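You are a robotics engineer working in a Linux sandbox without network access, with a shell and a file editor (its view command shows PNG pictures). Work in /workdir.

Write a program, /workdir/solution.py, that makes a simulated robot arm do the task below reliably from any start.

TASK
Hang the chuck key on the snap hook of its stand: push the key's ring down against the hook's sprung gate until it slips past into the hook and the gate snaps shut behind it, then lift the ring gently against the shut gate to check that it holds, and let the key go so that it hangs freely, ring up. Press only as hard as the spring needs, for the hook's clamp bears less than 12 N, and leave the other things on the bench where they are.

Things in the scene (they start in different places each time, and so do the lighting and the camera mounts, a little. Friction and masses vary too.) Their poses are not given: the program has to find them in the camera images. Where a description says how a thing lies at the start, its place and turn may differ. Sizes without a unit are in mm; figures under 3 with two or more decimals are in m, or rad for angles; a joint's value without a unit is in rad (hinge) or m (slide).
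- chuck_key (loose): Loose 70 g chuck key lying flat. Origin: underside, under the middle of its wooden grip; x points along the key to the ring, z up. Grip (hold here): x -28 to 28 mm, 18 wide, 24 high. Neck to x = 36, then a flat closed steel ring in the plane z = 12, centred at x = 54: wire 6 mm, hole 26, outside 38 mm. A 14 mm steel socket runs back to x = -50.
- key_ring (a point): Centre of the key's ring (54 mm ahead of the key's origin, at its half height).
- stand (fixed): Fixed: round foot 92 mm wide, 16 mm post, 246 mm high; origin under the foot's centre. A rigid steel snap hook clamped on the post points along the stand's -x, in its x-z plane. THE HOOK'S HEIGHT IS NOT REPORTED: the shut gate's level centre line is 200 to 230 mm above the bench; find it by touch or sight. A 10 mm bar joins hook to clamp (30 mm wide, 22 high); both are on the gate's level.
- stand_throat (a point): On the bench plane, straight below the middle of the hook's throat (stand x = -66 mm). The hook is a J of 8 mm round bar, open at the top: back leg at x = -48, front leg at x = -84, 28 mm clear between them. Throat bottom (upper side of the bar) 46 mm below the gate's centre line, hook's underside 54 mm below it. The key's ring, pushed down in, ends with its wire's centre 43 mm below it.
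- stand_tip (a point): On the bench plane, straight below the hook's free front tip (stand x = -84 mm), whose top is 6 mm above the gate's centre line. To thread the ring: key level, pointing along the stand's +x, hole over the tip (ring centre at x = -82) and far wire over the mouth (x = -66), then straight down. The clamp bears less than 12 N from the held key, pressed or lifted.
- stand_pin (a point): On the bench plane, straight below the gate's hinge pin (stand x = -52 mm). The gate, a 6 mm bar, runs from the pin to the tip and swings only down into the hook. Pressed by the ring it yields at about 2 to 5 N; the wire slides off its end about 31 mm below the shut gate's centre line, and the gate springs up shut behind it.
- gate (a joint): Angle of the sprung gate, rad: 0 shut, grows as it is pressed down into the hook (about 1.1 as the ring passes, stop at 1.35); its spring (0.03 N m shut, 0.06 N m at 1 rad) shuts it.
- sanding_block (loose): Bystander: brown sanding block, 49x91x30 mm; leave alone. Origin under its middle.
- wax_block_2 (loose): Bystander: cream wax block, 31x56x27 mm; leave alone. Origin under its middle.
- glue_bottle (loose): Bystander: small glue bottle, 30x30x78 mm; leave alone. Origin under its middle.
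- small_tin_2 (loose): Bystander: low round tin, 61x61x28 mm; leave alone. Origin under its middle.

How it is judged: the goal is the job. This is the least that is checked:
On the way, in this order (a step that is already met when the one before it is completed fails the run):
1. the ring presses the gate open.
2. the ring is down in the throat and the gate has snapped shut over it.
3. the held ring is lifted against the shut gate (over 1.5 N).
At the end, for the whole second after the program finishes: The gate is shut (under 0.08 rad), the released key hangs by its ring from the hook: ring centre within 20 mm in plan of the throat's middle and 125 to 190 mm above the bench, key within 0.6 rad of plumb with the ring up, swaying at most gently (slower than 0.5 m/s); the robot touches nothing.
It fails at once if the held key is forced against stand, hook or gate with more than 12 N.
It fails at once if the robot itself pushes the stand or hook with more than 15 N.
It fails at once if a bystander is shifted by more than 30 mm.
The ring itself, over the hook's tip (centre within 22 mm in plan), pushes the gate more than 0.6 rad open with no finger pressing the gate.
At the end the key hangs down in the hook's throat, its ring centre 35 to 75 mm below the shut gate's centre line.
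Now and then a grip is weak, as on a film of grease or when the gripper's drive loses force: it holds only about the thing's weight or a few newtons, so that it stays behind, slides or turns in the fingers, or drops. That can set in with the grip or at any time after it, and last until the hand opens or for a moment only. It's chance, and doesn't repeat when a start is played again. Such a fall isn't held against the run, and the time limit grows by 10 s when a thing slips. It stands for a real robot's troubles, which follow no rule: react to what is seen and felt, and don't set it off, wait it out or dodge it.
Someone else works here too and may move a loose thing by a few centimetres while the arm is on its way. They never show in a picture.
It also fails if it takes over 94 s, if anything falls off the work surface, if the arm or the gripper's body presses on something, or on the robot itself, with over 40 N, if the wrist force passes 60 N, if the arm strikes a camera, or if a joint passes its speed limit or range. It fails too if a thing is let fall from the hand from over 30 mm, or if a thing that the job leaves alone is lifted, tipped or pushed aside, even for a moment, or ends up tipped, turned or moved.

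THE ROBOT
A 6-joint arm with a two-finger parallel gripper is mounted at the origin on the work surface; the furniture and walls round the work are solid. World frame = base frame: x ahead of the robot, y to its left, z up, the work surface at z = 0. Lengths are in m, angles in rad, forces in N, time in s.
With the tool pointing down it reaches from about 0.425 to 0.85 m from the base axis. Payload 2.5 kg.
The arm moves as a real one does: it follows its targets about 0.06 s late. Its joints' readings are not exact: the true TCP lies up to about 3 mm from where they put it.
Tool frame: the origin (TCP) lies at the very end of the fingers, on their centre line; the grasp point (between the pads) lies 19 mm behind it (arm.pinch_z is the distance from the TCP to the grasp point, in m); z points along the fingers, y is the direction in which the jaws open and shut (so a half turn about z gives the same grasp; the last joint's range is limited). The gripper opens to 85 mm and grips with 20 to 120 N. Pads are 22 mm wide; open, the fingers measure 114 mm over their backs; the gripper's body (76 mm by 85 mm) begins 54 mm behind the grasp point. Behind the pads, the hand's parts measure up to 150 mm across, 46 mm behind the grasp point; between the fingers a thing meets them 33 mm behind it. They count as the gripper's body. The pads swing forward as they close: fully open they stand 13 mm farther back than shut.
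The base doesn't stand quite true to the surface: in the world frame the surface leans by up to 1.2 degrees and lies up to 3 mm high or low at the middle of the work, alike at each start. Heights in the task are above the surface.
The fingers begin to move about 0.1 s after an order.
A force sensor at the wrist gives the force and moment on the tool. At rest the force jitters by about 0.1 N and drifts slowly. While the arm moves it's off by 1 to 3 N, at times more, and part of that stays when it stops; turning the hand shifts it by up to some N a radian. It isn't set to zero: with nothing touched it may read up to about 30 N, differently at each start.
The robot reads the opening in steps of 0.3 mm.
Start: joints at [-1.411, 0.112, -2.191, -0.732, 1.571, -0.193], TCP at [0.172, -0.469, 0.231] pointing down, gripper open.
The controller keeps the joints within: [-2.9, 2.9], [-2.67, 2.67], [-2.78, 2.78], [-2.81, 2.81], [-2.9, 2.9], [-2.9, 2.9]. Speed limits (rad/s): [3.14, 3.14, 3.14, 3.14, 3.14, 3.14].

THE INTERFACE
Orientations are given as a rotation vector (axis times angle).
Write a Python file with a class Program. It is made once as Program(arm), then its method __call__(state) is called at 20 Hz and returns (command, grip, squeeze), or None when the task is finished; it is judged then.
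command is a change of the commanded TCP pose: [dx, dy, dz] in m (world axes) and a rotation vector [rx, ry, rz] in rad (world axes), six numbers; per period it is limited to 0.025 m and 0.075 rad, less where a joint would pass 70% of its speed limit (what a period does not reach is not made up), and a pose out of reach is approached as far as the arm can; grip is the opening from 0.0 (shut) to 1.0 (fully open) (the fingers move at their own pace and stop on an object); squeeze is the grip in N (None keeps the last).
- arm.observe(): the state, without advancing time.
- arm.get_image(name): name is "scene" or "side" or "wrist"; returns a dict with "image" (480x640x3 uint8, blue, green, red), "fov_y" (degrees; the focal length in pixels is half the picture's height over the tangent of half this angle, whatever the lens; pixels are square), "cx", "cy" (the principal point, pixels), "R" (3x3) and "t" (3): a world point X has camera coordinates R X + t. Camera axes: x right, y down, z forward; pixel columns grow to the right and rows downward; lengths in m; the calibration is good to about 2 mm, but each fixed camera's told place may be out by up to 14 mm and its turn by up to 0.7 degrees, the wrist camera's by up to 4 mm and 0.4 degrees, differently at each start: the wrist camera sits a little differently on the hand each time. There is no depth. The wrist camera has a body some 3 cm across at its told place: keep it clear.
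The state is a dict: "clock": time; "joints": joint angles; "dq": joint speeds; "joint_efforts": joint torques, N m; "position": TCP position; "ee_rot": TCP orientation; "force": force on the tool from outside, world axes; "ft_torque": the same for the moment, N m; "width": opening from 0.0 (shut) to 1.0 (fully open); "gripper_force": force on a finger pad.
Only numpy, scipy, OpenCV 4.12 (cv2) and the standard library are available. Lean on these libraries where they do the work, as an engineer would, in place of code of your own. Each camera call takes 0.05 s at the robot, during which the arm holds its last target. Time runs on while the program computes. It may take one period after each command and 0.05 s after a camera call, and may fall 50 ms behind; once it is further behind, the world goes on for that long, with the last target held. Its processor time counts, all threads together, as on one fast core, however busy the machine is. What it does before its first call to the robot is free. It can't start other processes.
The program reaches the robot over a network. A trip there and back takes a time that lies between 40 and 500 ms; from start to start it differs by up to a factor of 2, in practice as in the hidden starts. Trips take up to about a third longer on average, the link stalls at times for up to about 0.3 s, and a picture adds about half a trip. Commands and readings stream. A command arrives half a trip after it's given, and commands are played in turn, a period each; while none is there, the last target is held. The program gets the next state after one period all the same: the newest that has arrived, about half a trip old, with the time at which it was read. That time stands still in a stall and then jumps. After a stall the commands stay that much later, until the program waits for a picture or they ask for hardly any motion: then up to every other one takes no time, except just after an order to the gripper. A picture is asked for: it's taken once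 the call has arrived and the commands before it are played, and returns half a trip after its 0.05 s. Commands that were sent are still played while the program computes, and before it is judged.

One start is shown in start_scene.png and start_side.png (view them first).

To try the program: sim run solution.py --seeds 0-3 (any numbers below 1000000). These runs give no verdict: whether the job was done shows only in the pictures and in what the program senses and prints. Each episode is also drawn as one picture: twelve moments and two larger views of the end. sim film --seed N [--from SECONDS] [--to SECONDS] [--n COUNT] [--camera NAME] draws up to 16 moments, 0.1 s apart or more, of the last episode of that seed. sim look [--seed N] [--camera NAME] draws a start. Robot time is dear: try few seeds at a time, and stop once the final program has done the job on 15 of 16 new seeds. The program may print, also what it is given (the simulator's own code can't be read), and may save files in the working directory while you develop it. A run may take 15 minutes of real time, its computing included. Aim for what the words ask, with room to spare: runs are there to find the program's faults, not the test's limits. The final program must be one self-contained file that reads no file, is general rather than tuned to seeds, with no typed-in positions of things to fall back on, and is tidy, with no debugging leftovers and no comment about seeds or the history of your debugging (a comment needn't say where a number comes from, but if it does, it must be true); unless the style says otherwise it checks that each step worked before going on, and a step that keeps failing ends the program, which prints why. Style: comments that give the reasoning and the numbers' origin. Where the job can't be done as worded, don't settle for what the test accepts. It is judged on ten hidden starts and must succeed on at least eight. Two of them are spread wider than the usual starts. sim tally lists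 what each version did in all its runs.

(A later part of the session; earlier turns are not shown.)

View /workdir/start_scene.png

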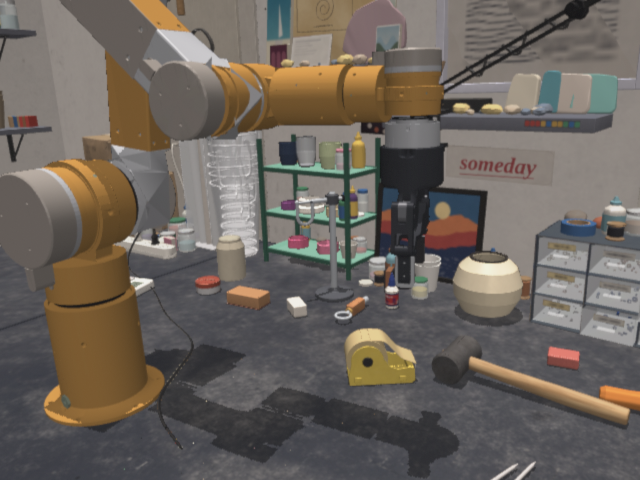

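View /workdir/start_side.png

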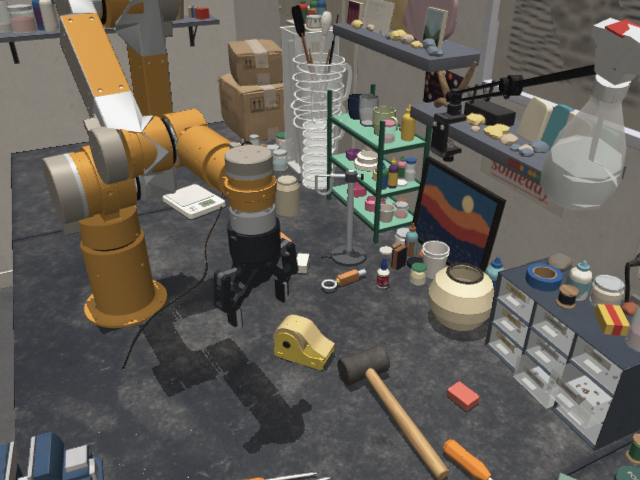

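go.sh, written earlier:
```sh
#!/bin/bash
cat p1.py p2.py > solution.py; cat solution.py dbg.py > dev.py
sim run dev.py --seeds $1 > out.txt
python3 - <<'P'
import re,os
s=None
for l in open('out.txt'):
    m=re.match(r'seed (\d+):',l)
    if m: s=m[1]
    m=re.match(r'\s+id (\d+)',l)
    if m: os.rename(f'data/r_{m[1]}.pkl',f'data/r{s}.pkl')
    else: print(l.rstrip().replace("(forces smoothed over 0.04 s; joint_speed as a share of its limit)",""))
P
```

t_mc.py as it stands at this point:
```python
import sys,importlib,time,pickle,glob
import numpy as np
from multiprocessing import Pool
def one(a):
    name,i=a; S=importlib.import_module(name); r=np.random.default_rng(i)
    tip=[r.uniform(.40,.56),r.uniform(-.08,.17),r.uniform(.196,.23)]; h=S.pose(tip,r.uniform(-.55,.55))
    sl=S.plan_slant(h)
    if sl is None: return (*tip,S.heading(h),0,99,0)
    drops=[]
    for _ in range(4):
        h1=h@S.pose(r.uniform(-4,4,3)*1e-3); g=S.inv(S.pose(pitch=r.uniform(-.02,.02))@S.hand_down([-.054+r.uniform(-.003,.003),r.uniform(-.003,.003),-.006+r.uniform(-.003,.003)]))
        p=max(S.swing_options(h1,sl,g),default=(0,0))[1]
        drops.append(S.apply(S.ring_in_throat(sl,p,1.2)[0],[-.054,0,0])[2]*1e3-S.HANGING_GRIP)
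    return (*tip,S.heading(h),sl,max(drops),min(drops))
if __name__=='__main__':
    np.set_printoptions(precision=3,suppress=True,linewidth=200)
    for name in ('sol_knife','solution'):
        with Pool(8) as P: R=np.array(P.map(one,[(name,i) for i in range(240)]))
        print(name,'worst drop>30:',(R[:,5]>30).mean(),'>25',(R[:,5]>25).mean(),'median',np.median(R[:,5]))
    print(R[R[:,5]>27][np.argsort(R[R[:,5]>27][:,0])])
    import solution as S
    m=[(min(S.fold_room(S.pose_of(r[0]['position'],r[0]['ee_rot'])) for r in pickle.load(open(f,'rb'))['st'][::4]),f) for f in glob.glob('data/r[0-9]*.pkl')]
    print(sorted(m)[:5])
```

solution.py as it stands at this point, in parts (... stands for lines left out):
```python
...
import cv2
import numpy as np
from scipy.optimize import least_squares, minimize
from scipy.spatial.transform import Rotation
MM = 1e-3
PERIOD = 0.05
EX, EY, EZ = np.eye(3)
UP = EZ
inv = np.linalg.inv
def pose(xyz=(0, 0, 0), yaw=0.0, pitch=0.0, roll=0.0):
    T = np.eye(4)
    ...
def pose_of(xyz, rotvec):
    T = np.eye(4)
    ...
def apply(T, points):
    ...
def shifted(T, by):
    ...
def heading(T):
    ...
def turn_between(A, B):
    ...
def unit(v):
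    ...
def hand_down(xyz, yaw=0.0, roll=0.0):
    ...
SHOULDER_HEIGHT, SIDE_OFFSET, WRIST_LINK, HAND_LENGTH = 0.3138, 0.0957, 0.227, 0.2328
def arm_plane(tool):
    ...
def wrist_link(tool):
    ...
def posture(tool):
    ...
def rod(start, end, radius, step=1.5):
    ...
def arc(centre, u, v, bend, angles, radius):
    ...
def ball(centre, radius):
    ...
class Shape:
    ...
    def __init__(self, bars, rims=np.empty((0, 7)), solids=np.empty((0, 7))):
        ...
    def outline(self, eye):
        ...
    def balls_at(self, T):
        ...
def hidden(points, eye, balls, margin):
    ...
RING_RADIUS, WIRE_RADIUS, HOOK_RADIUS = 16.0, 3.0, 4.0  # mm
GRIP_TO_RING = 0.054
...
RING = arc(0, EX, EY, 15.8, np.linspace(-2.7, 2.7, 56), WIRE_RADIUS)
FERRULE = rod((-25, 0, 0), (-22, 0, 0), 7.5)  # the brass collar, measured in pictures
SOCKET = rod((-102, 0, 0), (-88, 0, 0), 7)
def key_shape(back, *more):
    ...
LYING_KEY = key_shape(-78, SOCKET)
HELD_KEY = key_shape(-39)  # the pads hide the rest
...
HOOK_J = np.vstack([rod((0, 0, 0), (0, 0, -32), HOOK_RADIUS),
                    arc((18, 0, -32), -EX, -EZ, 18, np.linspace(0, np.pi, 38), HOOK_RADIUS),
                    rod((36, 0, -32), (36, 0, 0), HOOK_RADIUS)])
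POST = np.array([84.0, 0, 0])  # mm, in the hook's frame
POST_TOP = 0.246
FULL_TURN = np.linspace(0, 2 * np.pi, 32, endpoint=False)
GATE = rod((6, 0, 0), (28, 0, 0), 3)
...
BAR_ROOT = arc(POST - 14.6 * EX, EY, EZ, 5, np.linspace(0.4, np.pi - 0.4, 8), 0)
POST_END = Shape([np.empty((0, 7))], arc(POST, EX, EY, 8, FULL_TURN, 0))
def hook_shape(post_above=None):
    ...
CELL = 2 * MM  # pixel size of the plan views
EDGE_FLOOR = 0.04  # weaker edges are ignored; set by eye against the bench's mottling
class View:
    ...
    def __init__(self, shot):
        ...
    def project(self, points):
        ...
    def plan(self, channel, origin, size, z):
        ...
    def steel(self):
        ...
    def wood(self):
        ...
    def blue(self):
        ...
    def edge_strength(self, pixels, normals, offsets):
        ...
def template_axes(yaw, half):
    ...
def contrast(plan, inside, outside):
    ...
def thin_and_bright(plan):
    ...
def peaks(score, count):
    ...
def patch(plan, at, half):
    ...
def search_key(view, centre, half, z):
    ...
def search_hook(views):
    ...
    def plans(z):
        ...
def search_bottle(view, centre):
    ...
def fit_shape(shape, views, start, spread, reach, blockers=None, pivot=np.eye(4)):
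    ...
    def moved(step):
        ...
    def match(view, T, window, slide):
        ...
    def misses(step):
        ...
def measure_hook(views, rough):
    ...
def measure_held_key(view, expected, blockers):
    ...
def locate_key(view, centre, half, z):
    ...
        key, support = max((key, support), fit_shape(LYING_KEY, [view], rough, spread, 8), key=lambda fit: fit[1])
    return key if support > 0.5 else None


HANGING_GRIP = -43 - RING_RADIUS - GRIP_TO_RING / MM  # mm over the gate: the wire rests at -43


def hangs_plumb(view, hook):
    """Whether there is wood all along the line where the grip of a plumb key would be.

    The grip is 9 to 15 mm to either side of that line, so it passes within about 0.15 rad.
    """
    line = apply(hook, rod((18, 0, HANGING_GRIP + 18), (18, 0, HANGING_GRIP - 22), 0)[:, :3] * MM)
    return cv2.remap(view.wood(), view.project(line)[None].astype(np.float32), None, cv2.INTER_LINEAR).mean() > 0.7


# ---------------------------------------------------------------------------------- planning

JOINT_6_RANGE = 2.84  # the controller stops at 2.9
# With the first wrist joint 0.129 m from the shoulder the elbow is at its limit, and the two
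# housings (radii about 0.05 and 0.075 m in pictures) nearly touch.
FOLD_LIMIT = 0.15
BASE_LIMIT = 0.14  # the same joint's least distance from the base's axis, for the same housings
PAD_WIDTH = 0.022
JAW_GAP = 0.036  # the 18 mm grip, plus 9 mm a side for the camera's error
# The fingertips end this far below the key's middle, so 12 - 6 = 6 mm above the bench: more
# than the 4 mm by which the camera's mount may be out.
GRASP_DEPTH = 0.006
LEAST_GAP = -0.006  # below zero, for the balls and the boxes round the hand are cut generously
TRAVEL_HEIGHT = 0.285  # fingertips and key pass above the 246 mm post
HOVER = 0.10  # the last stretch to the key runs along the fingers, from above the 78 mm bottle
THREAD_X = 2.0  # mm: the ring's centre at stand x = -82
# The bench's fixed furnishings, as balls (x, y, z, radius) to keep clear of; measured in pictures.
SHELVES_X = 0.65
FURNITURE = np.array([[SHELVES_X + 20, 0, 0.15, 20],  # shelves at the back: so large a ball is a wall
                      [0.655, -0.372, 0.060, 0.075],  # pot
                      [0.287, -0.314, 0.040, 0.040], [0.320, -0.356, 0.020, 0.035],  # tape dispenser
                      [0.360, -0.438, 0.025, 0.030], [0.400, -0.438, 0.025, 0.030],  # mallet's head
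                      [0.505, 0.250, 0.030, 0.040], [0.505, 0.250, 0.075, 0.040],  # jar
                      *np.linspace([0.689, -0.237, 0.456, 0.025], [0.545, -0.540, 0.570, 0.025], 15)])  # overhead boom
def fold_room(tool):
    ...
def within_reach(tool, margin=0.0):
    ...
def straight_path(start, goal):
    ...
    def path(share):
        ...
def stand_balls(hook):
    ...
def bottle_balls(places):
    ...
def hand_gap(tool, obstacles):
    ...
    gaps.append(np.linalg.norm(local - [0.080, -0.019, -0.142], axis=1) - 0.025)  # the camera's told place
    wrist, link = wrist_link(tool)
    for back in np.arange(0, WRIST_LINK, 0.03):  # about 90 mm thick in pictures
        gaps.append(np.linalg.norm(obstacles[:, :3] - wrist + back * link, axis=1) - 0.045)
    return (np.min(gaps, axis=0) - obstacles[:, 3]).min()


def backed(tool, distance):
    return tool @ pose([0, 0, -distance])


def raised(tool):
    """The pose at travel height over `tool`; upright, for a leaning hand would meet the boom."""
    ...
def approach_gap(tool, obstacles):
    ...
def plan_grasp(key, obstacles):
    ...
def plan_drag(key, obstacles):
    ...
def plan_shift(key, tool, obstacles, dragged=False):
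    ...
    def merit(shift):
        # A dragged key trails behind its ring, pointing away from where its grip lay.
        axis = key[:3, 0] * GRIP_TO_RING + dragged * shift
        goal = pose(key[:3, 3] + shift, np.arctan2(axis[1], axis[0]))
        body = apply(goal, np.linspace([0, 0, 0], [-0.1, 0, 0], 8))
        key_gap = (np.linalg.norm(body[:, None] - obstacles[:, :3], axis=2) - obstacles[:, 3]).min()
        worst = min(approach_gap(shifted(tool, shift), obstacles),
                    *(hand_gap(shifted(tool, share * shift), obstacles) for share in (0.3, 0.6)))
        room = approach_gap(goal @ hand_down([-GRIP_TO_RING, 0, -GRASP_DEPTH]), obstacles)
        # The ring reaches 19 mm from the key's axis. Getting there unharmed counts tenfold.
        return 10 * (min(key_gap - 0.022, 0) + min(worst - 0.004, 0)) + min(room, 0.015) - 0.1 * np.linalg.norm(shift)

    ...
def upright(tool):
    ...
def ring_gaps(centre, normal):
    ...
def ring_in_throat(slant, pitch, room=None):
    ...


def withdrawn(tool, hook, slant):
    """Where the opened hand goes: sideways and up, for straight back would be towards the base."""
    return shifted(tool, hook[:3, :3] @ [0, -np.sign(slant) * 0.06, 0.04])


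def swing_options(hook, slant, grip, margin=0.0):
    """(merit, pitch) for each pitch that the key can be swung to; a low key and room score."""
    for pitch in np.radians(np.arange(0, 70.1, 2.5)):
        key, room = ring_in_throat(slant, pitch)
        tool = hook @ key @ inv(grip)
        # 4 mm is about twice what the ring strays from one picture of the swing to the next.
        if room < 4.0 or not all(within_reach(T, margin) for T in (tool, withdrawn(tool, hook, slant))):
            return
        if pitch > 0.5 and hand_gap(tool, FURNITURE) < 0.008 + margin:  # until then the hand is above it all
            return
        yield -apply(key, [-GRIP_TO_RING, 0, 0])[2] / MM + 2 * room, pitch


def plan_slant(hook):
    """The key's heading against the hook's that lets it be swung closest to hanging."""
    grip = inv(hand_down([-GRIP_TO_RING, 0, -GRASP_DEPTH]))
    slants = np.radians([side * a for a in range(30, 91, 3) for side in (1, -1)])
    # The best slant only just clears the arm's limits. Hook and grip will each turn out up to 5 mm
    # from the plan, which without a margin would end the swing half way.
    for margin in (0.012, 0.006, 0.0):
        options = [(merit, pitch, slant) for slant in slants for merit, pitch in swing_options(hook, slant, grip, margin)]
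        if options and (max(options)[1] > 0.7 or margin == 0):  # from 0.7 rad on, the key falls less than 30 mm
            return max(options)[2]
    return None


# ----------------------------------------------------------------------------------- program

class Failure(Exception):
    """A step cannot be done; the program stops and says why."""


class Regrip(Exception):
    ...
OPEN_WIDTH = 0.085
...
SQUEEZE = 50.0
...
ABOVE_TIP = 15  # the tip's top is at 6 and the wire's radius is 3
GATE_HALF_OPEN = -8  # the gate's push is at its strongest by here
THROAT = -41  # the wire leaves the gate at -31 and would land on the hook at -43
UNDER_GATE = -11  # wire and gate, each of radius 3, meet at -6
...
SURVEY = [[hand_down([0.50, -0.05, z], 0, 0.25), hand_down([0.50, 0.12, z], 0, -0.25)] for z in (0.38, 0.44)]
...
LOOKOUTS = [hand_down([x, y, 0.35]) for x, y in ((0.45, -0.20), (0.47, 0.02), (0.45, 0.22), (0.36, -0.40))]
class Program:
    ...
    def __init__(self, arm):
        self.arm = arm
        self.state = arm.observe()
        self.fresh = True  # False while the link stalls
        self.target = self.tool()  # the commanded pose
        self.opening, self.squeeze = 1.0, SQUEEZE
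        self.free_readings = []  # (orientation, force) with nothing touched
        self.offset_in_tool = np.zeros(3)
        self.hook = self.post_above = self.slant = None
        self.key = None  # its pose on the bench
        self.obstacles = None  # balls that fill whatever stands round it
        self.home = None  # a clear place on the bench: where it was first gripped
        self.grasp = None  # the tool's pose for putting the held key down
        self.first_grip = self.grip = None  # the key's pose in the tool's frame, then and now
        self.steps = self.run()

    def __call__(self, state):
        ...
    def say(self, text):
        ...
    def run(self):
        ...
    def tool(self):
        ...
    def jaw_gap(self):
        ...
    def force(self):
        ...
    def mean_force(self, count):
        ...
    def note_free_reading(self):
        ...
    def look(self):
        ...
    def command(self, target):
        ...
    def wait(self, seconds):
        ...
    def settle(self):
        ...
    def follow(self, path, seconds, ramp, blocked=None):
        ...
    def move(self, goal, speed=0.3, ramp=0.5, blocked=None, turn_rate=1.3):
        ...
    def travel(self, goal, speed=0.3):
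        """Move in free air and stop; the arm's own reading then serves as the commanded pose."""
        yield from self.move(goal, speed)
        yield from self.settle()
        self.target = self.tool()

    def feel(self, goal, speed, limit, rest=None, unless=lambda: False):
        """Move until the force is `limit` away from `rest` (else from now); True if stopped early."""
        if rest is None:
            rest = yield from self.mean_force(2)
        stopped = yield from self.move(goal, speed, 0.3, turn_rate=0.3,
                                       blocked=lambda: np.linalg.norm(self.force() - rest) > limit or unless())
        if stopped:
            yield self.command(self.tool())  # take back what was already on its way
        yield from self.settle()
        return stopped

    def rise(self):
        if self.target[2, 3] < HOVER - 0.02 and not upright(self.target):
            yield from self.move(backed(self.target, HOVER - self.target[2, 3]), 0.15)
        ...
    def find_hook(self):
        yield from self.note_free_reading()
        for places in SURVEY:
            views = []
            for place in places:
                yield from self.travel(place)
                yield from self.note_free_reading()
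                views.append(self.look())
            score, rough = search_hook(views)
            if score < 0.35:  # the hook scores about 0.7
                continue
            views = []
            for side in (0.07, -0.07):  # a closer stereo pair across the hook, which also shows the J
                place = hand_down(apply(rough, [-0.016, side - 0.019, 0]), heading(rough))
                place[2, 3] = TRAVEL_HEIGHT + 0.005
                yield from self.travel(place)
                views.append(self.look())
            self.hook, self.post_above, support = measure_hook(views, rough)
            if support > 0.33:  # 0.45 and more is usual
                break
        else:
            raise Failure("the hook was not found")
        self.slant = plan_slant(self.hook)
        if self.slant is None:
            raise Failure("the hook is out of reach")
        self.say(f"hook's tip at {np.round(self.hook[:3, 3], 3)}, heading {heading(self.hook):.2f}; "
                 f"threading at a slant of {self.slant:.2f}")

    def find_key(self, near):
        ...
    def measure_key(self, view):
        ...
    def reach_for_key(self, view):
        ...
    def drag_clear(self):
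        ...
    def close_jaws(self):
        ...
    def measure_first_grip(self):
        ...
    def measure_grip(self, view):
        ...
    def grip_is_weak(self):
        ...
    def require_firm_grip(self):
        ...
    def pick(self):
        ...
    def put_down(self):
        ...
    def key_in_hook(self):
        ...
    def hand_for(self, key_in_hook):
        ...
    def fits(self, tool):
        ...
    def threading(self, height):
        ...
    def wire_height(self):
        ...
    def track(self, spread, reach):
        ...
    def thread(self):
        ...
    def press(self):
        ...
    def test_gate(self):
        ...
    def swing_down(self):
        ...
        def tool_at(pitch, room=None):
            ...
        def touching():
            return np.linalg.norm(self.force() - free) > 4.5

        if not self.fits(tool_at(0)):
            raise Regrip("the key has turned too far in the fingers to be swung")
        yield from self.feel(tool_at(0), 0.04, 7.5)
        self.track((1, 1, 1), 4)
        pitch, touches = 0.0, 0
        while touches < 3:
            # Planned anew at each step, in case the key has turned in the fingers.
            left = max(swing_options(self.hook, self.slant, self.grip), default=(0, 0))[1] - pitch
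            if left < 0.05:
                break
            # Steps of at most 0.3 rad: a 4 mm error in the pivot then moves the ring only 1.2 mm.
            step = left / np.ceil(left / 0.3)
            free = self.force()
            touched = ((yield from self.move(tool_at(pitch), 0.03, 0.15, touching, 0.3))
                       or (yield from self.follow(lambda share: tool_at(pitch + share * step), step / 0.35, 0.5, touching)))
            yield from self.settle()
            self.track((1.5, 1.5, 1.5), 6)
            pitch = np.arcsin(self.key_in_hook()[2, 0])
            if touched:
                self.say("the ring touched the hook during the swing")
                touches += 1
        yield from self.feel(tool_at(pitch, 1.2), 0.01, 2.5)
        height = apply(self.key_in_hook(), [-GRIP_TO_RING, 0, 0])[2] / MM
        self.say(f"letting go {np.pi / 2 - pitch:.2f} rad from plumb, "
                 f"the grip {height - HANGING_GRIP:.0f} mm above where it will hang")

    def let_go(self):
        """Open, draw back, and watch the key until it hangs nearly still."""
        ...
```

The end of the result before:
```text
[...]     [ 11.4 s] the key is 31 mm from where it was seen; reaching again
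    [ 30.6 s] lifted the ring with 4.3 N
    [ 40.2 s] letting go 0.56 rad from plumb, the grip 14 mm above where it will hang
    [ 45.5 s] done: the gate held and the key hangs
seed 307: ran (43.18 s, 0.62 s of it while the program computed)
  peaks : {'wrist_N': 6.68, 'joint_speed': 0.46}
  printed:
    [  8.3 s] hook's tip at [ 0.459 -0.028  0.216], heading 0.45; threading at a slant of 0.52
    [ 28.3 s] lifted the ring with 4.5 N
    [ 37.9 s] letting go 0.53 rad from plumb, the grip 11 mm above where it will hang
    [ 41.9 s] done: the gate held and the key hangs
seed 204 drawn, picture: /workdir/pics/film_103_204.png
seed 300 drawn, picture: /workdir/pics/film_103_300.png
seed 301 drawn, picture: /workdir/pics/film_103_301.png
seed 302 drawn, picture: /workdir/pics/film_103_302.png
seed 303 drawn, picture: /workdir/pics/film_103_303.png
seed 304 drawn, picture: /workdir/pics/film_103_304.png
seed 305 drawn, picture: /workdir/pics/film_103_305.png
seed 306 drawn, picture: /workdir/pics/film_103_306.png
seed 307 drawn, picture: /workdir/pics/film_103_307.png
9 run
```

```bash
cd /workdir && ./go.sh 300 && python3 an.py 300 37.5 44 2 | cut -c1-170; sim film --seed 300 --from 37 --to 44 --n 8 --camera side
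```

View /workdir/pics/film_103_300.png

```text
seed 300: ran (46.79 s, 0.88 s of it while the program computed)
  peaks : {'wrist_N': 27.09, 'joint_speed': 0.41}; upsets: ['chuck_key was moved 15 mm at 12.2 s']
  printed:
    [  8.2 s] hook's tip at [0.504 0.164 0.211], heading -0.33; threading at a slant of -1.05
    [ 33.0 s] lifted the ring with 4.4 N
    [ 39.4 s] the ring touched the hook during the swing
    [ 40.8 s] the ring touched the hook during the swing
    [ 42.2 s] the ring touched the hook during the swing
    [ 42.9 s] letting go 0.82 rad from plumb, the grip 47 mm above where it will hang
    [ 45.5 s] done: the gate held and the key hangs
seed 300 drawn, picture: /workdir/pics/film_104_300.png
1 run
37.60 [  1.8   0.1 -36.4 -60.  -26.8] F [0. 0. 0.] e [-0.5  0.1  0.1] w16.8 g52 swing_down/move/follow
37.70 [  1.8   0.1 -36.4 -60.  -26.8] F [ 0.1 -0.  -0.2] e [-0.7  0.1  0.1] w16.8 g52 swing_down/follow
37.80 [  1.5   0.2 -36.5 -60.  -26.8] F [ 0.1  0.  -1. ] e [-0.5 -0.2 -0. ] w16.8 g52 swing_down/follow
37.90 [  1.4   0.2 -36.3 -60.  -26.9] F [ 0.2 -0.4 -0.6] e [-0.2 -0.6 -0.9] w16.8 g52 swing_down/follow
38.00 [  1.1  -0.3 -35.7 -60.1 -27.3] F [-0.1 -0.7 -0.3] e [ 0.3 -0.8 -2.6] w16.8 g52 swing_down/follow
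38.10 [  1.   -0.3 -35.6 -60.1 -28.4] F [-0.3  0.1 -0.3] e [ 0.5 -1.3 -3.6] w16.8 g52 swing_down/follow
38.20 [  1.1  -0.2 -36.3 -60.  -30.1] F [ 0.1 -0.1 -0.4] e [ 0.6 -1.7 -3.5] w16.8 g52 swing_down/follow
38.30 [  1.   -0.  -37.1 -60.  -32.1] F [-0.2 -0.5 -0.3] e [ 0.8 -2.  -3. ] w16.8 g52 swing_down/follow
38.40 [  1.1   0.  -37.6 -60.  -34. ] F [ 0.4 -0.2 -0.7] e [ 0.9 -2.1 -2.8] w16.8 g52 swing_down/follow
38.50 [  1.3   0.1 -37.9 -60.  -36. ] F [-0.1 -0.3  1.3] e [ 0.8 -1.9 -2.4] w16.8 g53 swing_down/follow
38.60 [  2.6   1.1 -36.2 -60.2 -37.8] F [-0.3  0.3  8.4] e [-1.2 -1.3 -2.8] w16.8 g53 swing_down/settle
38.70 [  3.3   1.7 -35.3 -60.2 -38.7] F [-0.4  0.7 10.8] e [-2.2 -1.1 -3.1] w16.8 g53 swing_down/settle
38.80 [  3.4   1.7 -35.2 -60.3 -38.7] F [0.  0.8 9.6] e [-2.4 -1.  -3.1] w16.8 g53 swing_down/settle
38.90 [  3.4   1.6 -35.2 -60.3 -38.7] F [0.3 0.8 9.8] e [-2.4 -1.  -3.2] w16.8 g53 swing_down/settle
39.00 [  3.4   1.6 -35.2 -60.3 -38.7] F [0.2 0.7 9.6] e [-2.4 -1.  -3.2] w16.8 g53 swing_down/settle
39.10 [  3.4   1.6 -35.2 -60.3 -38.7] F [0.2 0.4 9.8] e [-2.4 -1.  -3.2] w16.8 g53 swing_down/settle
39.20 [  3.4   1.6 -35.2 -60.3 -38.7] F [0.1 0.7 9.6] e [-2.4 -1.  -3.2] w16.8 g53 swing_down/settle
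39.30 [  3.2   2.3 -34.7 -60.3 -38.4] F [0.2 0.7 9.7] e [-2.4 -1.2 -3.3] w16.8 g53 swing_down/move/follow
39.53 [  3.2   2.3 -34.7 -60.3 -38.4] F [0.  0.5 9.4] e [-2.4 -1.8 -3.7] w16.8 g53 swing_down/move/follow
39.63 [  3.3   2.3 -34.7 -60.3 -38.4] F [-0.7  1.3 10.2] e [-2.4 -1.8 -3.8] w16.8 g53 swing_down/follow
39.73 [  3.3   2.2 -34.7 -60.3 -38.5] F [-1.   1.3 10.7] e [-2.4 -2.  -4.1] w16.8 g54 swing_down/follow
39.83 [  3.7   1.9 -34.5 -60.4 -38.7] F [-1.   1.5 11.7] e [-2.5 -2.2 -5.2] w16.8 g54 swing_down/follow
39.93 [  4.2   2.  -33.7 -60.5 -39.4] F [-1.5  1.  15.7] e [-3.1 -2.2 -6.1] w16.8 g54 swing_down/settle
40.03 [  5.2   2.7 -32.4 -60.6 -40.8] F [-3.4  2.  21.7] e [-4.5 -1.6 -6.5] w16.8 g55 swing_down/settle
40.13 [  5.7   2.8 -32.  -60.7 -41.1] F [-0.9  1.3 20.4] e [-5.1 -1.4 -6.7] w16.8 g54 swing_down/settle
40.23 [  5.8   2.8 -31.9 -60.7 -41.1] F [ 0.2  0.8 19.1] e [-5.2 -1.3 -6.8] w16.8 g54 swing_down/settle
40.33 [  5.8   2.8 -31.9 -60.7 -41.1] F [ 0.7  0.5 18.7] e [-5.2 -1.3 -6.8] w16.8 g54 swing_down/settle
40.43 [  5.8   2.8 -31.9 -60.7 -41.1] F [ 0.7  0.7 18.8] e [-5.2 -1.3 -6.8] w16.8 g54 swing_down/settle
40.53 [  5.8   2.7 -31.9 -60.7 -41.1] F [ 0.5  0.5 19. ] e [-5.2 -1.3 -6.8] w16.8 g54 swing_down/settle
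40.63 [  5.8   2.7 -31.9 -60.7 -41.1] F [ 0.7  0.5 18.9] e [-5.2 -1.3 -6.8] w16.8 g54 swing_down/settle
40.88 [  5.9   2.5 -32.3 -60.7 -40.7] F [ 0.7  0.4 18.9] e [-5.2 -1.3 -6.7] w16.8 g54 swing_down/move/follow
40.98 [  5.9   2.5 -32.2 -60.8 -40.7] F [ 0.5  1.1 18.4] e [-5.2 -1.2 -6.7] w16.8 g54 swing_down/follow
41.08 [  5.8   2.7 -32.  -60.7 -40.9] F [ 0.2  1.6 18.1] e [-5.1 -1.5 -7. ] w16.8 g54 swing_down/follow
41.17 [  5.8   2.7 -31.9 -60.7 -41. ] F [-0.3  2.1 18.7] e [-5.  -2.1 -7.7] w16.8 g54 swing_down/follow
41.27 [  5.8   3.1 -31.6 -60.8 -41.4] F [-2.6  2.5 22. ] e [-5.  -2.6 -8.3] w16.8 g55 swing_down/settle
41.38 [  6.5   3.7 -30.5 -60.9 -42.5] F [-3.   2.5 26.9] e [-6.2 -2.2 -8.7] w16.8 g55 swing_down/settle
41.48 [  7.2   3.7 -30.1 -61.  -42.8] F [ 0.2  1.8 24.1] e [-6.9 -1.8 -8.9] w16.8 g55 swing_down/settle
41.58 [  7.3   3.6 -29.9 -61.1 -42.9] F [ 2.1  1.5 22.6] e [-7.  -1.6 -9. ] w16.8 g54 swing_down/settle
41.67 [  7.4   3.6 -29.9 -61.1 -42.9] F [ 2.9  1.1 22.1] e [-7.1 -1.6 -9.1] w16.8 g54 swing_down/settle
41.77 [  7.4   3.5 -29.8 -61.1 -42.9] F [ 3.  1. 22.] e [-7.1 -1.6 -9.1] w16.8 g54 swing_down/settle
41.88 [  7.4   3.5 -29.8 -61.1 -42.9] F [ 3.2  0.8 21.9] e [-7.1 -1.6 -9.1] w16.8 g54 swing_down/settle
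41.98 [  7.4   3.5 -29.9 -61.1 -42.9] F [ 3.2  0.7 21.8] e [-7.1 -1.5 -9.1] w16.8 g54 swing_down/settle
42.22 [  7.4   3.4 -30.  -61.1 -42.8] F [ 3.2  0.6 21.7] e [-7.1 -1.6 -9.1] w16.8 g54 swing_down/feel/mean_force
42.32 [  7.4   3.4 -30.  -61.1 -42.8] F [ 3.1  0.7 21.9] e [-7.1 -1.5 -9.3] w16.8 g54 swing_down/feel/move/follow
42.42 [  7.4   3.4 -30.  -61.1 -42.8] F [ 2.8  1.  21.9] e [-7.1 -1.4 -9.9] w16.8 g54 swing_down/feel/move/follow
42.52 [  7.5   3.4 -30.  -61.1 -42.8] F [ 1.4  0.6 24.5] e [0. 0. 0.] w16.8 g55 swing_down/feel
42.62 [  7.8   3.5 -30.1 -61.  -42.9] F [-2.8  0.9 26.8] e [-0.3  0.1  0.2] w16.8 g55 swing_down/feel/settle
42.72 [  7.8   4.3 -29.1 -61.2 -42.9] F [-1.3  1.3  6.4] e [-0.7 -0.7 -0.9] w16.8 g53 swing_down/feel/settle
42.82 [  7.9   4.2 -28.9 -61.2 -42.9] F [-2.4  1.   8. ] e [-0.8 -0.5 -1. ] w16.8 g53 swing_down/feel/settle
42.92 [  7.9   4.2 -28.9 -61.2 -42.9] F [-2.4  1.2  7.9] e [-0.8 -0.5 -1.1] w16.8 g53 let_go/wait
43.02 [  7.9   4.2 -28.9 -61.2 -42.9] F [-2.2  1.1  7.7] e [-0.8 -0.5 -1.1] w16.8 g53 let_go/wait
43.12 [  7.1   3.3 -30.7 -60.9 -42.9] F [-0.2 -1.8 -0.1] e [0.5 0.1 0.8] w28.7 g1 let_go/wait
43.22 [  7.5   3.8 -29.7 -61.1 -42.9] F [ 0.7 -0.   1.1] e [-0.2 -0.3 -0.2] w43.4 g0 let_go/wait
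43.32 [  7.1   3.6 -30.3 -61.  -42.9] F [ 0.1 -0.4  0.8] e [0.5 0.2 0.7] w58.1 g0 let_go/travel/move/follow
43.42 [  7.2   3.6 -30.3 -61.  -42.9] F [ 0.3 -0.6  0.9] e [1.3 3.1 2.6] w59.9 g0 let_go/travel/move/follow
43.52 [  7.2   4.  -30.2 -61.  -42.9] F [ 0.8 -1.2  0.3] e [3.5 9.4 7.1] w59.9 g0 let_go/travel/move/follow
43.62 [  7.1   8.1 -27.5 -60.9 -42.9] F [ 0.1 -0.5 -0.4] e [ 5.8 15.5 11.5] w59.9 g0 let_go/travel/move/follow
43.72 [  7.3  17.  -21.3 -61.  -42.9] F [-0.5 -0.5  0.6] e [ 6.5 18.5 13.1] w59.9 g0 let_go/travel/move/follow
43.82 [  7.4  28.6 -13.5 -61.  -42.8] F [ 1.  -0.6  1.4] e [ 6.4 18.4 13. ] w59.9 g0 let_go/travel/move/follow
43.92 [  7.5  40.8  -5.3 -61.  -42.8] F [ 0.5 -0.7  0.2] e [ 5.3 15.4 10.8] w59.9 g0 let_go/travel/move/follow
picture: /workdir/pics/part_6_300.png
```

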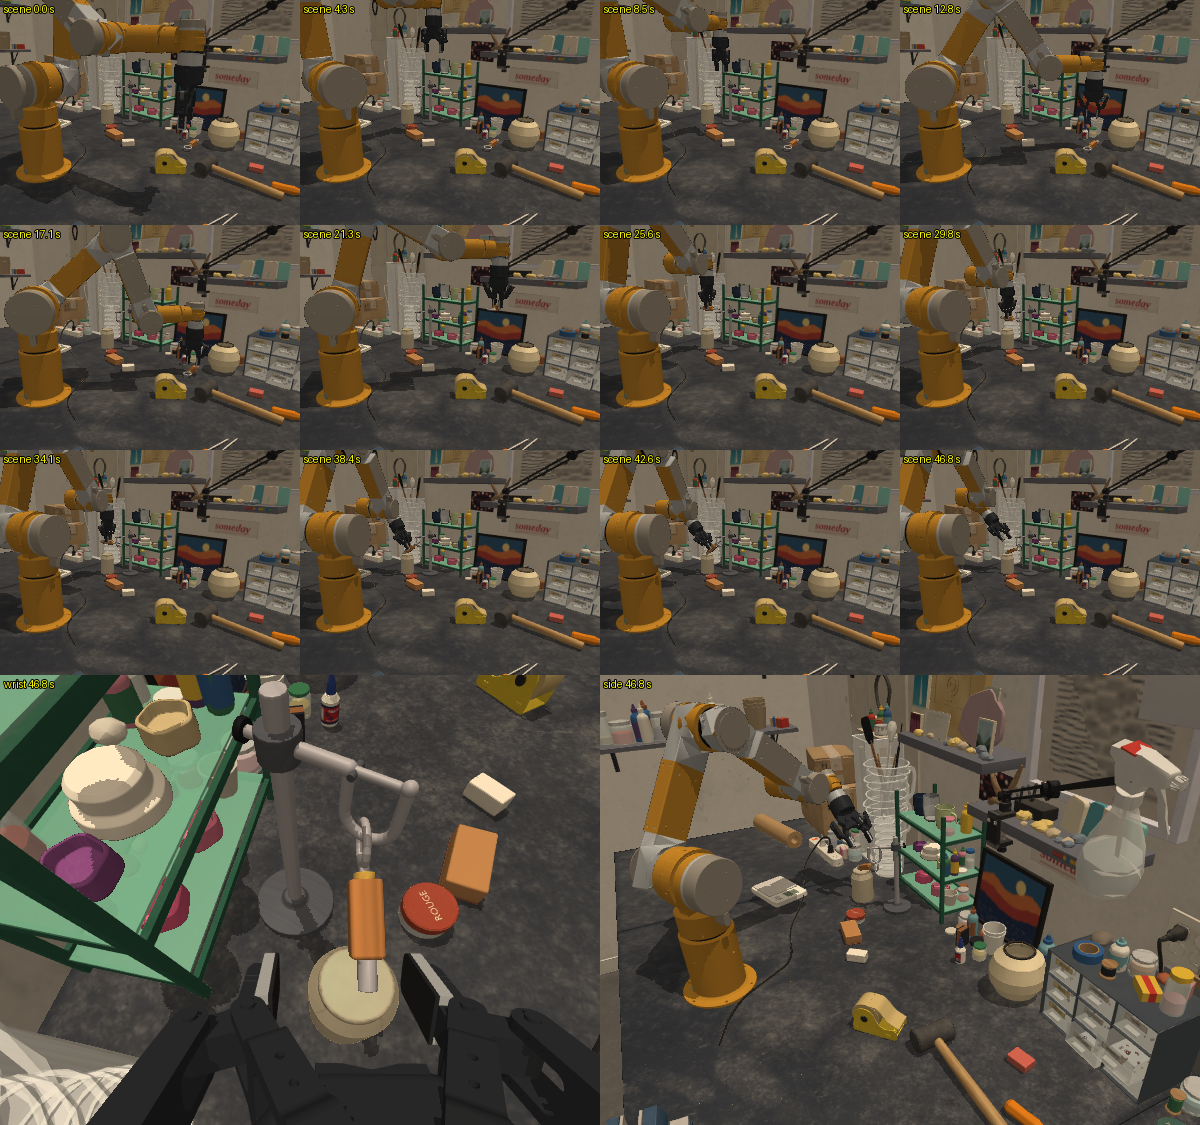

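```bash
cd /workdir && cat > left.py <<'E'
import pickle
from solution import *
d=pickle.load(open('data/s0.pkl','rb'))[1][0]
out=[]
for c,(x0,y0) in (('scene',(100,20)),('side',(130,20))):
    im=d[c]['image']; big=cv2.resize(im[y0:y0+300,x0:x0+250],None,fx=3,fy=3,interpolation=cv2.INTER_CUBIC)
    out.append((255*(big/255)**.8).astype(np.uint8))
w=pickle.load(open('data/s0.pkl','rb'))[1][2]['wrist']; im=w['image'].copy(); v=View(w)
for z in (0,.105):
    for p in v.project(np.c_[.505+.04*np.cos(FULL_TURN),.25+.04*np.sin(FULL_TURN),np.full(32,z)]): cv2.circle(im,tuple(p.astype(int)),1,(0,0,255),-1)
out.append(np.vstack([im,np.zeros((420,640,3),np.uint8)]))
cv2.imwrite('m.png',np.hstack(out))
E
python3 left.py
```

View /workdir/m.png

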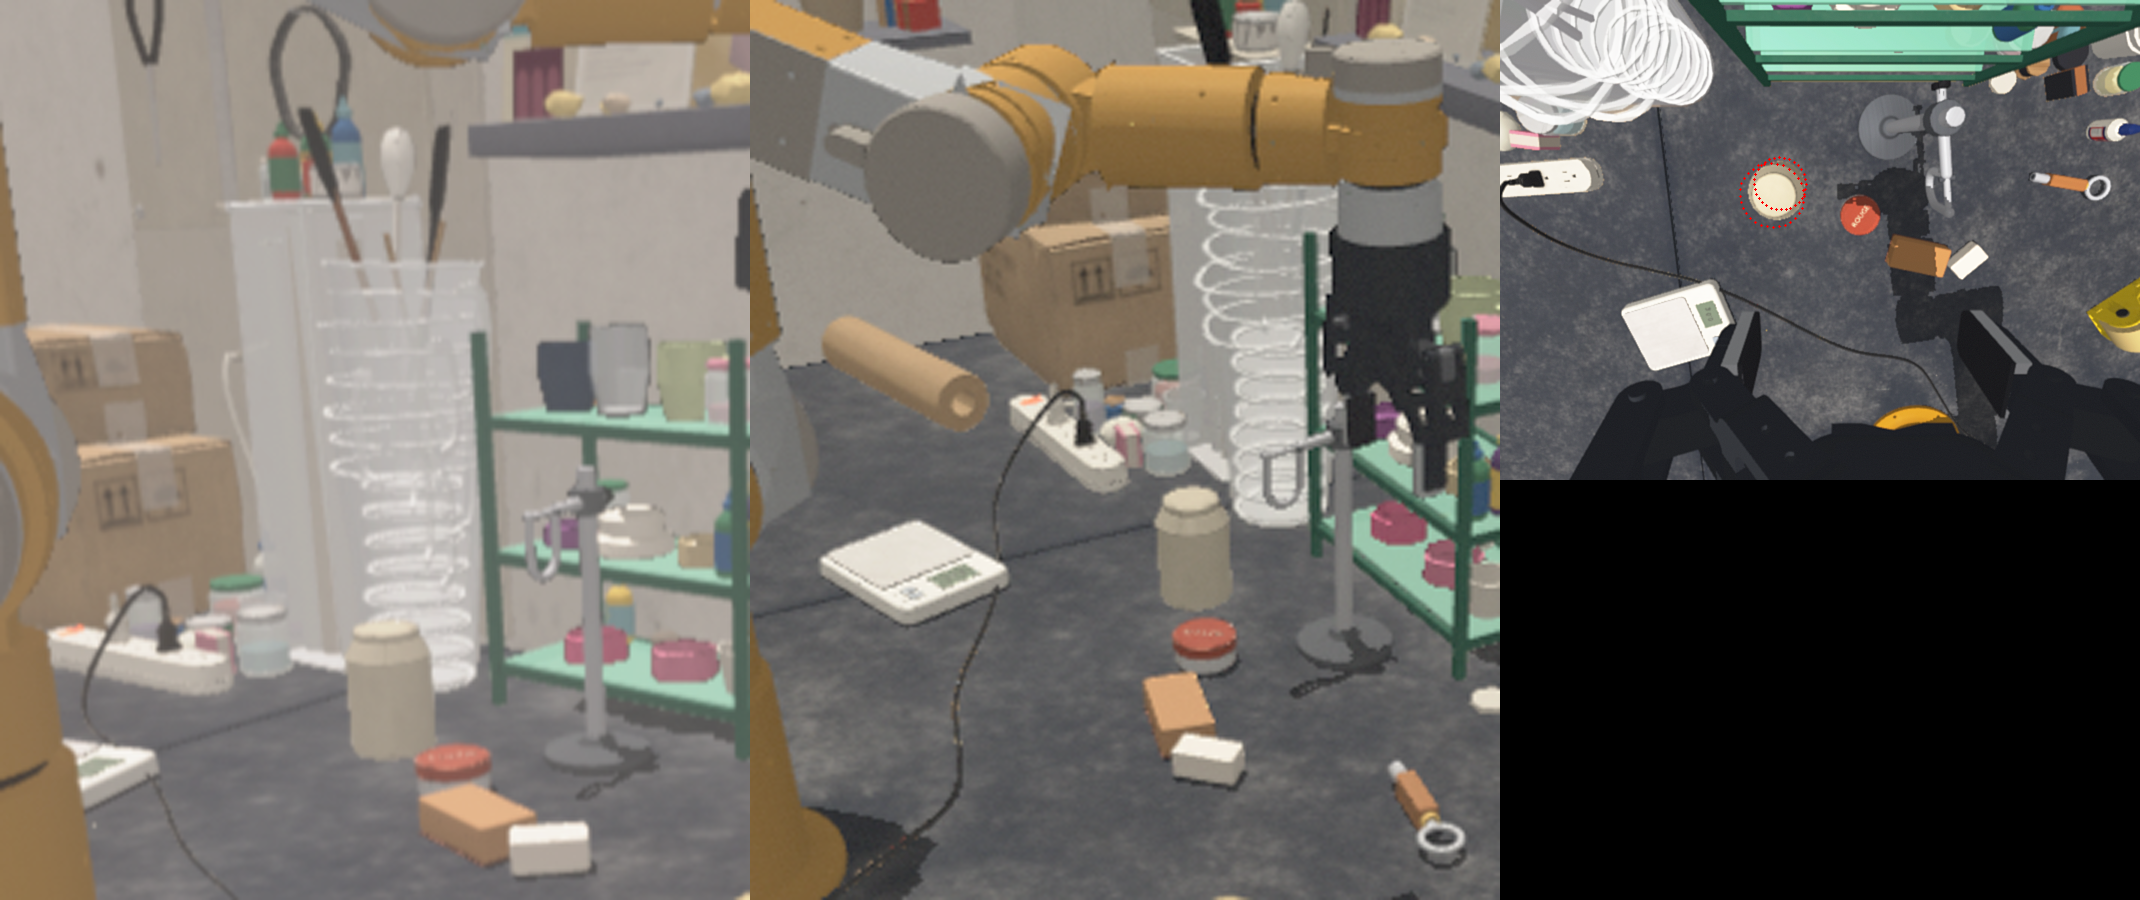

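```bash
cd /workdir && cat > vase.py <<'E'
import pickle
from solution import *
D=pickle.load(open('data/s0.pkl','rb'))[1]
v=View(D[2]['wrist'])
def bp(v,p,z):
    d=inv(v.camera)[:3,:3]@inv(v.K)@[*p,1]; return v.eye+d*(z-v.eye[2])/d[2]
for p in ((213,70),(185,103),(182,70)): print(bp(v,p,0.01))
s=View(D[0]['scene']); c=bp(v,(182,70),0.0)
out=[]
for view,im in ((s,D[0]['scene']['image']),(v,D[2]['wrist']['image'])):
    im=im.copy()
    for z,r in ((0,.045),(.15,.055),(.25,.075),(.40,.08)):
        for p in view.project(np.c_[c[0]+r*np.cos(FULL_TURN),c[1]+r*np.sin(FULL_TURN),np.full(32,z)]): cv2.circle(im,tuple(p.astype(int)),1,(0,0,255),-1)
    out.append(im)
cv2.imwrite('m.png',np.hstack(out))
E
python3 vase.py
```

View /workdir/m.png

```text
[0.66268414 0.33685773 0.01      ]
[0.62058866 0.38001821 0.01      ]
[0.66265907 0.37936351 0.01      ]
```

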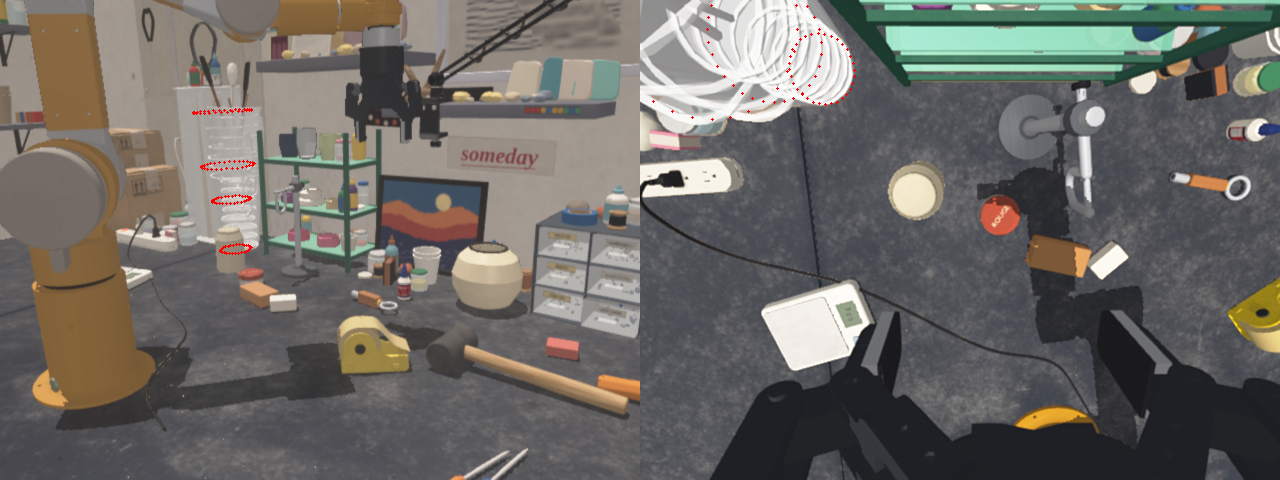

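```bash
cd /workdir && python3 - <<'E'
s=open('p2.py').read()
def rep(a,b):
    global s
    assert s.count(a)==1,(s.count(a),a)
    s=s.replace(a,b)
rep('''[0.505, 0.250, 0.030, 0.040], [0.505, 0.250, 0.075, 0.040],  # jar
''','''[0.503, 0.251, 0.030, 0.040], [0.503, 0.251, 0.075, 0.042],  # jar
                      *np.linspace([0.667, 0.383, 0.050, 0.055], [0.667, 0.383, 0.400, 0.085], 8),  # vase
''')
a=s.index("def hangs_plumb"); b=s.index("# ---------------------------------------------------------------------------------- planning")
s=s[:a]+'''def hangs_plumb(view, hook):
    """Whether there is wood where the grip of a plumb key would be, and none where its socket would end.

    The grip is 9 to 15 mm to either side of its axis, so it passes within about 0.15 rad. The
    socket tells a key that leans straight towards the camera from a plumb one.
    """
    def wood_share(top, bottom):
        line = apply(hook, rod((18, 0, HANGING_GRIP + top), (18, 0, HANGING_GRIP + bottom), 0)[:, :3] * MM)
        return cv2.remap(view.wood(), view.project(line)[None].astype(np.float32), None, cv2.INTER_LINEAR).mean()

    return wood_share(18, -22) > 0.7 and wood_share(-46, -50) < 0.6


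'''+s[b:]
rep('''def backed(tool''','''def point_gap(points, obstacles):
    return (np.linalg.norm(points[:, None] - obstacles[:, :3], axis=2) - obstacles[:, 3]).min()


def backed(tool''')
rep('''        body = apply(goal, np.linspace([0, 0, 0], [-0.1, 0, 0], 8))
        key_gap = (np.linalg.norm(body[:, None] - obstacles[:, :3], axis=2) - obstacles[:, 3]).min()
''','''        key_gap = point_gap(apply(goal, KEY_AXIS), obstacles)
''')
rep("PAD_WIDTH = 0.022\n","KEY_AXIS = np.linspace([0, 0, 0], [-0.1, 0, 0], 8)  # points from the ring's centre to the socket\nPAD_WIDTH = 0.022\n")
rep("def swing_options(hook, slant, grip, margin=0.0):","def swing_options(hook, slant, grip, obstacles, margin=0.0):")
rep("hand_gap(tool, FURNITURE) < 0.008 + margin:  # until then the hand is above it all","hand_gap(tool, obstacles) < 0.008 + margin:  # until then the hand is above it all")
a=s.index("def plan_slant"); b=s.index("# ----------------------------------------------------------------------------------- program")
s=s[:a]+'''def plan_slant(hook, obstacles):
    """The key's heading against the hook's that lets it be swung closest to hanging; None if there is none."""
    def key_clears(slant):
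        """The socket, of radius 7 mm, passes everything by 15 mm, or by as much as it will when it hangs."""
        gaps = [point_gap(apply(hook @ ring_in_throat(slant, pitch)[0], KEY_AXIS), obstacles)
                for pitch in np.linspace(0, np.pi / 2, 10)]
        return min(gaps) >= min(0.022, gaps[-1] - 0.002)

    grip = inv(hand_down([-GRIP_TO_RING, 0, -GRASP_DEPTH]))
    slants = list(filter(key_clears, np.radians([side * a for a in range(30, 91, 3) for side in (1, -1)])))
    # The best slant only just clears the arm's limits. Hook and grip will each turn out up to 5 mm
    # from the plan, which without a margin would end the swing half way.
    for margin in (0.012, 0.006, 0.0):
        options = [(merit, pitch, slant) for slant in slants
                   for merit, pitch in swing_options(hook, slant, grip, obstacles, margin)]
        if options and (max(options)[1] > 0.7 or margin == 0):  # from 0.7 rad on, the key falls less than 30 mm
            return max(options)[2]
    return None


'''+s[b:]
rep('''        self.hook = self.post_above = self.slant = None
''','''        self.hook = self.post_above = self.slant = None
        self.near_hook = None  # balls that fill whatever stands round the hook
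''')
rep('''            views = []
            for side in (0.07''','''            self.near_hook = np.vstack([FURNITURE, bottle_balls(search_bottle(views[0], rough[:3, 3]))])
            views = []
            for side in (0.07''')
rep("plan_slant(self.hook)","plan_slant(self.hook, self.near_hook)")
rep("swing_options(self.hook, self.slant, self.grip), default","swing_options(self.hook, self.slant, self.grip, self.near_hook), default")
rep('''            free = self.force()
            touched =''','''            free, before = self.force(), self.target
            touched =''')
rep('''            yield from self.settle()
            self.track((1.5, 1.5, 1.5), 6)
            pitch = np.arcsin(self.key_in_hook()[2, 0])
            if touched:
                self.say("the ring touched the hook during the swing")
                touches += 1
''','''            if touched:
                self.say("the key touched something during the swing")
                touches += 1
                # Take the load off, so that touches never add up: 0.1 rad is more than the arm runs on.
                back, _, angle = straight_path(self.target, before)
                yield from self.move(back(0.1 / max(angle, 0.1)), 0.05, 0.1)
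            yield from self.settle()
            self.track((1.5, 1.5, 1.5), 6)
            pitch = np.arcsin(self.key_in_hook()[2, 0])
''')
open('p2.py','w').write(s)
E
cat p1.py p2.py > solution.py; python3 -m pyflakes solution.py; awk 'length>125{print FILENAME": "FNR": "length}' solution.py
cat > t_off4.py <<'E'
import pickle,glob,re,time
from solution import *
np.set_printoptions(precision=0,suppress=True)
for f in sorted(glob.glob('data/r[0-9]*.pkl'),key=lambda f:int(re.findall(r'\d+',f)[0])):
    L=pickle.load(open(f,'rb')); h=[x for x in L['fits'] if x[1]=='hook'][1][4]; h1=L['st'][-1][4]
    b=search_bottle(View(L['views'][0]),h[:3,3]); t=time.process_time(); sl=plan_slant(h,np.vstack([FURNITURE,bottle_balls(b)])); t=time.process_time()-t
    n=len(L['views'])-1-L['fits'][-1][2]
    print(f[5:-4],h[:3,3]*1e3,f'{heading(h):.2f} slant {sl:.2f} t {t:.2f}','bottle',(b*1e3).ravel(),''.join(str(int(hangs_plumb(View(v),h1))) for v in L['views'][len(L['views'])-n:]))
E
OMP_NUM_THREADS=1 python3 t_off4.py
sed -i "s/S.plan_slant(h)/S.plan_slant(h,S.FURNITURE)/; s/S.swing_options(h1,sl,g)/S.swing_options(h1,sl,g,S.FURNITURE)/; s/('sol_knife','solution')/('solution',)/; s/r.uniform(-.08,.17)/r.uniform(-.11,.19)/; /import solution as S/,\$d" t_mc.py; OMP_NUM_THREADS=1 python3 t_mc.py
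```

```text
r0 [509.  72. 216.] 0.17 slant 0.68 t 0.58 bottle [] 00101100110111111
r1 [458.  79. 222.] 0.41 slant 0.79 t 0.49 bottle [] 11
r2 [494.  14. 202.] 0.04 slant 0.89 t 0.59 bottle [ 566. -137.] 000000110110111111
r3 [459.  -9. 214.] -0.23 slant -0.89 t 0.47 bottle [] 
r4 [504.  -8. 217.] 0.03 slant 0.79 t 0.46 bottle [ 576. -140.] 00100010110111111
r5 [465.  30. 207.] 0.02 slant -0.89 t 0.35 bottle [] 0000001100111110
r6 [456.  95. 220.] -0.02 slant -0.89 t 0.43 bottle [] 0010000110101101
r7 [507.  53. 199.] -0.37 slant -0.73 t 0.30 bottle [] 0010101011010111
r8 [497. 148. 211.] 0.15 slant 0.89 t 0.41 bottle [] 0000000000000000000000000000000000000000
r9 [467. -60. 223.] 0.24 slant 0.68 t 0.40 bottle [ 559. -206.] 0010100111111111
r10 [536.   1. 216.] -0.24 slant -0.89 t 0.52 bottle [] 0000101010010110111111
r11 [494. 104. 197.] -0.04 slant -0.89 t 0.36 bottle [] 0011000110111110
r12 [525. 106. 220.] -0.40 slant -0.52 t 0.30 bottle [] 00001010110111111
r13 [511.  46. 217.] 0.17 slant 0.63 t 0.53 bottle [] 000010110111111
r14 [529. -20. 220.] 0.25 slant 0.52 t 0.66 bottle [] 000000110111111
r15 [489.  59. 220.] -0.80 slant -0.52 t 0.32 bottle [] 001000111111
r16 [480.  76. 225.] -0.38 slant -0.58 t 0.34 bottle [] 00001010110111110
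r17 [532. -22. 211.] -0.09 slant 0.84 t 0.67 bottle [] 0001001000110110111111
r18 [429. 148. 220.] -0.47 slant -0.52 t 0.22 bottle [] 000011010111111
r19 [488.  23. 220.] -0.20 slant -0.84 t 0.34 bottle [] 00000010010110111111
r20 [453. -69. 202.] -0.40 slant -0.89 t 0.35 bottle [ 587. -191.] 0000001100110111111
r21 [453. 104. 211.] -0.39 slant -0.52 t 0.32 bottle [] 001001110111111
r22 [437.  -5. 222.] 0.35 slant 0.79 t 0.32 bottle [] 0010011111
r23 [477.  20. 206.] 0.08 slant 0.94 t 0.43 bottle [] 0000101000010110111111
r25 [ 465. -101.  227.] 0.15 slant 0.68 t 0.36 bottle [ 575. -174.] 0010010111111
r26 [498.  90. 216.] 0.10 slant 0.89 t 0.57 bottle [] 00010010110111111
r27 [520.   2. 196.] -0.12 slant 0.89 t 0.53 bottle [ 598. -156.] 00000100110111111
r38 [506.  -1. 223.] 0.13 slant 0.63 t 0.44 bottle [] 001000110110111111
r41 [526.  77. 215.] 0.09 slant 0.79 t 0.56 bottle [] 00001100110111111
r53 [472. -27. 220.] -0.22 slant -0.79 t 0.45 bottle [] 00001101100110111111
r59 [498.  27. 196.] -0.37 slant -0.73 t 0.34 bottle [] 000000110100111111
r106 [537. -47. 207.] -0.03 slant 0.73 t 0.44 bottle [ 582. -198.] 001000000110111111
r108 [434.  -3. 210.] -0.12 slant -1.05 t 0.23 bottle [] 001001001100100111111
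r204 [422.  14. 199.] -0.24 slant -0.99 t 0.18 bottle [] 0000000000000001001001101000001001010010
r300 [504. 164. 211.] -0.33 slant 1.41 t 0.17 bottle [] 111111
solution worst drop>30: 0.0125 >25 0.058333333333333334 median 14.15739309958498
[[ 0.402 -0.037  0.22  -0.098  1.361 32.243 32.243]
 [ 0.405 -0.085  0.223 -0.219  1.257 28.65  28.65 ]
 [ 0.407  0.032  0.212 -0.024 -1.257 28.65  28.65 ]
 [ 0.518  0.189  0.196 -0.351  1.309 29.431 29.431]
 [ 0.533  0.151  0.203 -0.297  1.047 28.229 25.99 ]
 [ 0.536  0.155  0.222 -0.515  1.466 33.85  33.85 ]
 [ 0.541  0.165  0.196 -0.217  0.628 29.897 29.897]
 [ 0.547  0.172  0.229 -0.409  0.524 27.002 27.002]
 [ 0.549  0.171  0.205 -0.313  0.524 29.441 29.441]
 [ 0.551  0.145  0.198 -0.23   0.576 32.165 29.657]
 [ 0.552  0.161  0.219 -0.462  0.524 29.441 27.002]]
```

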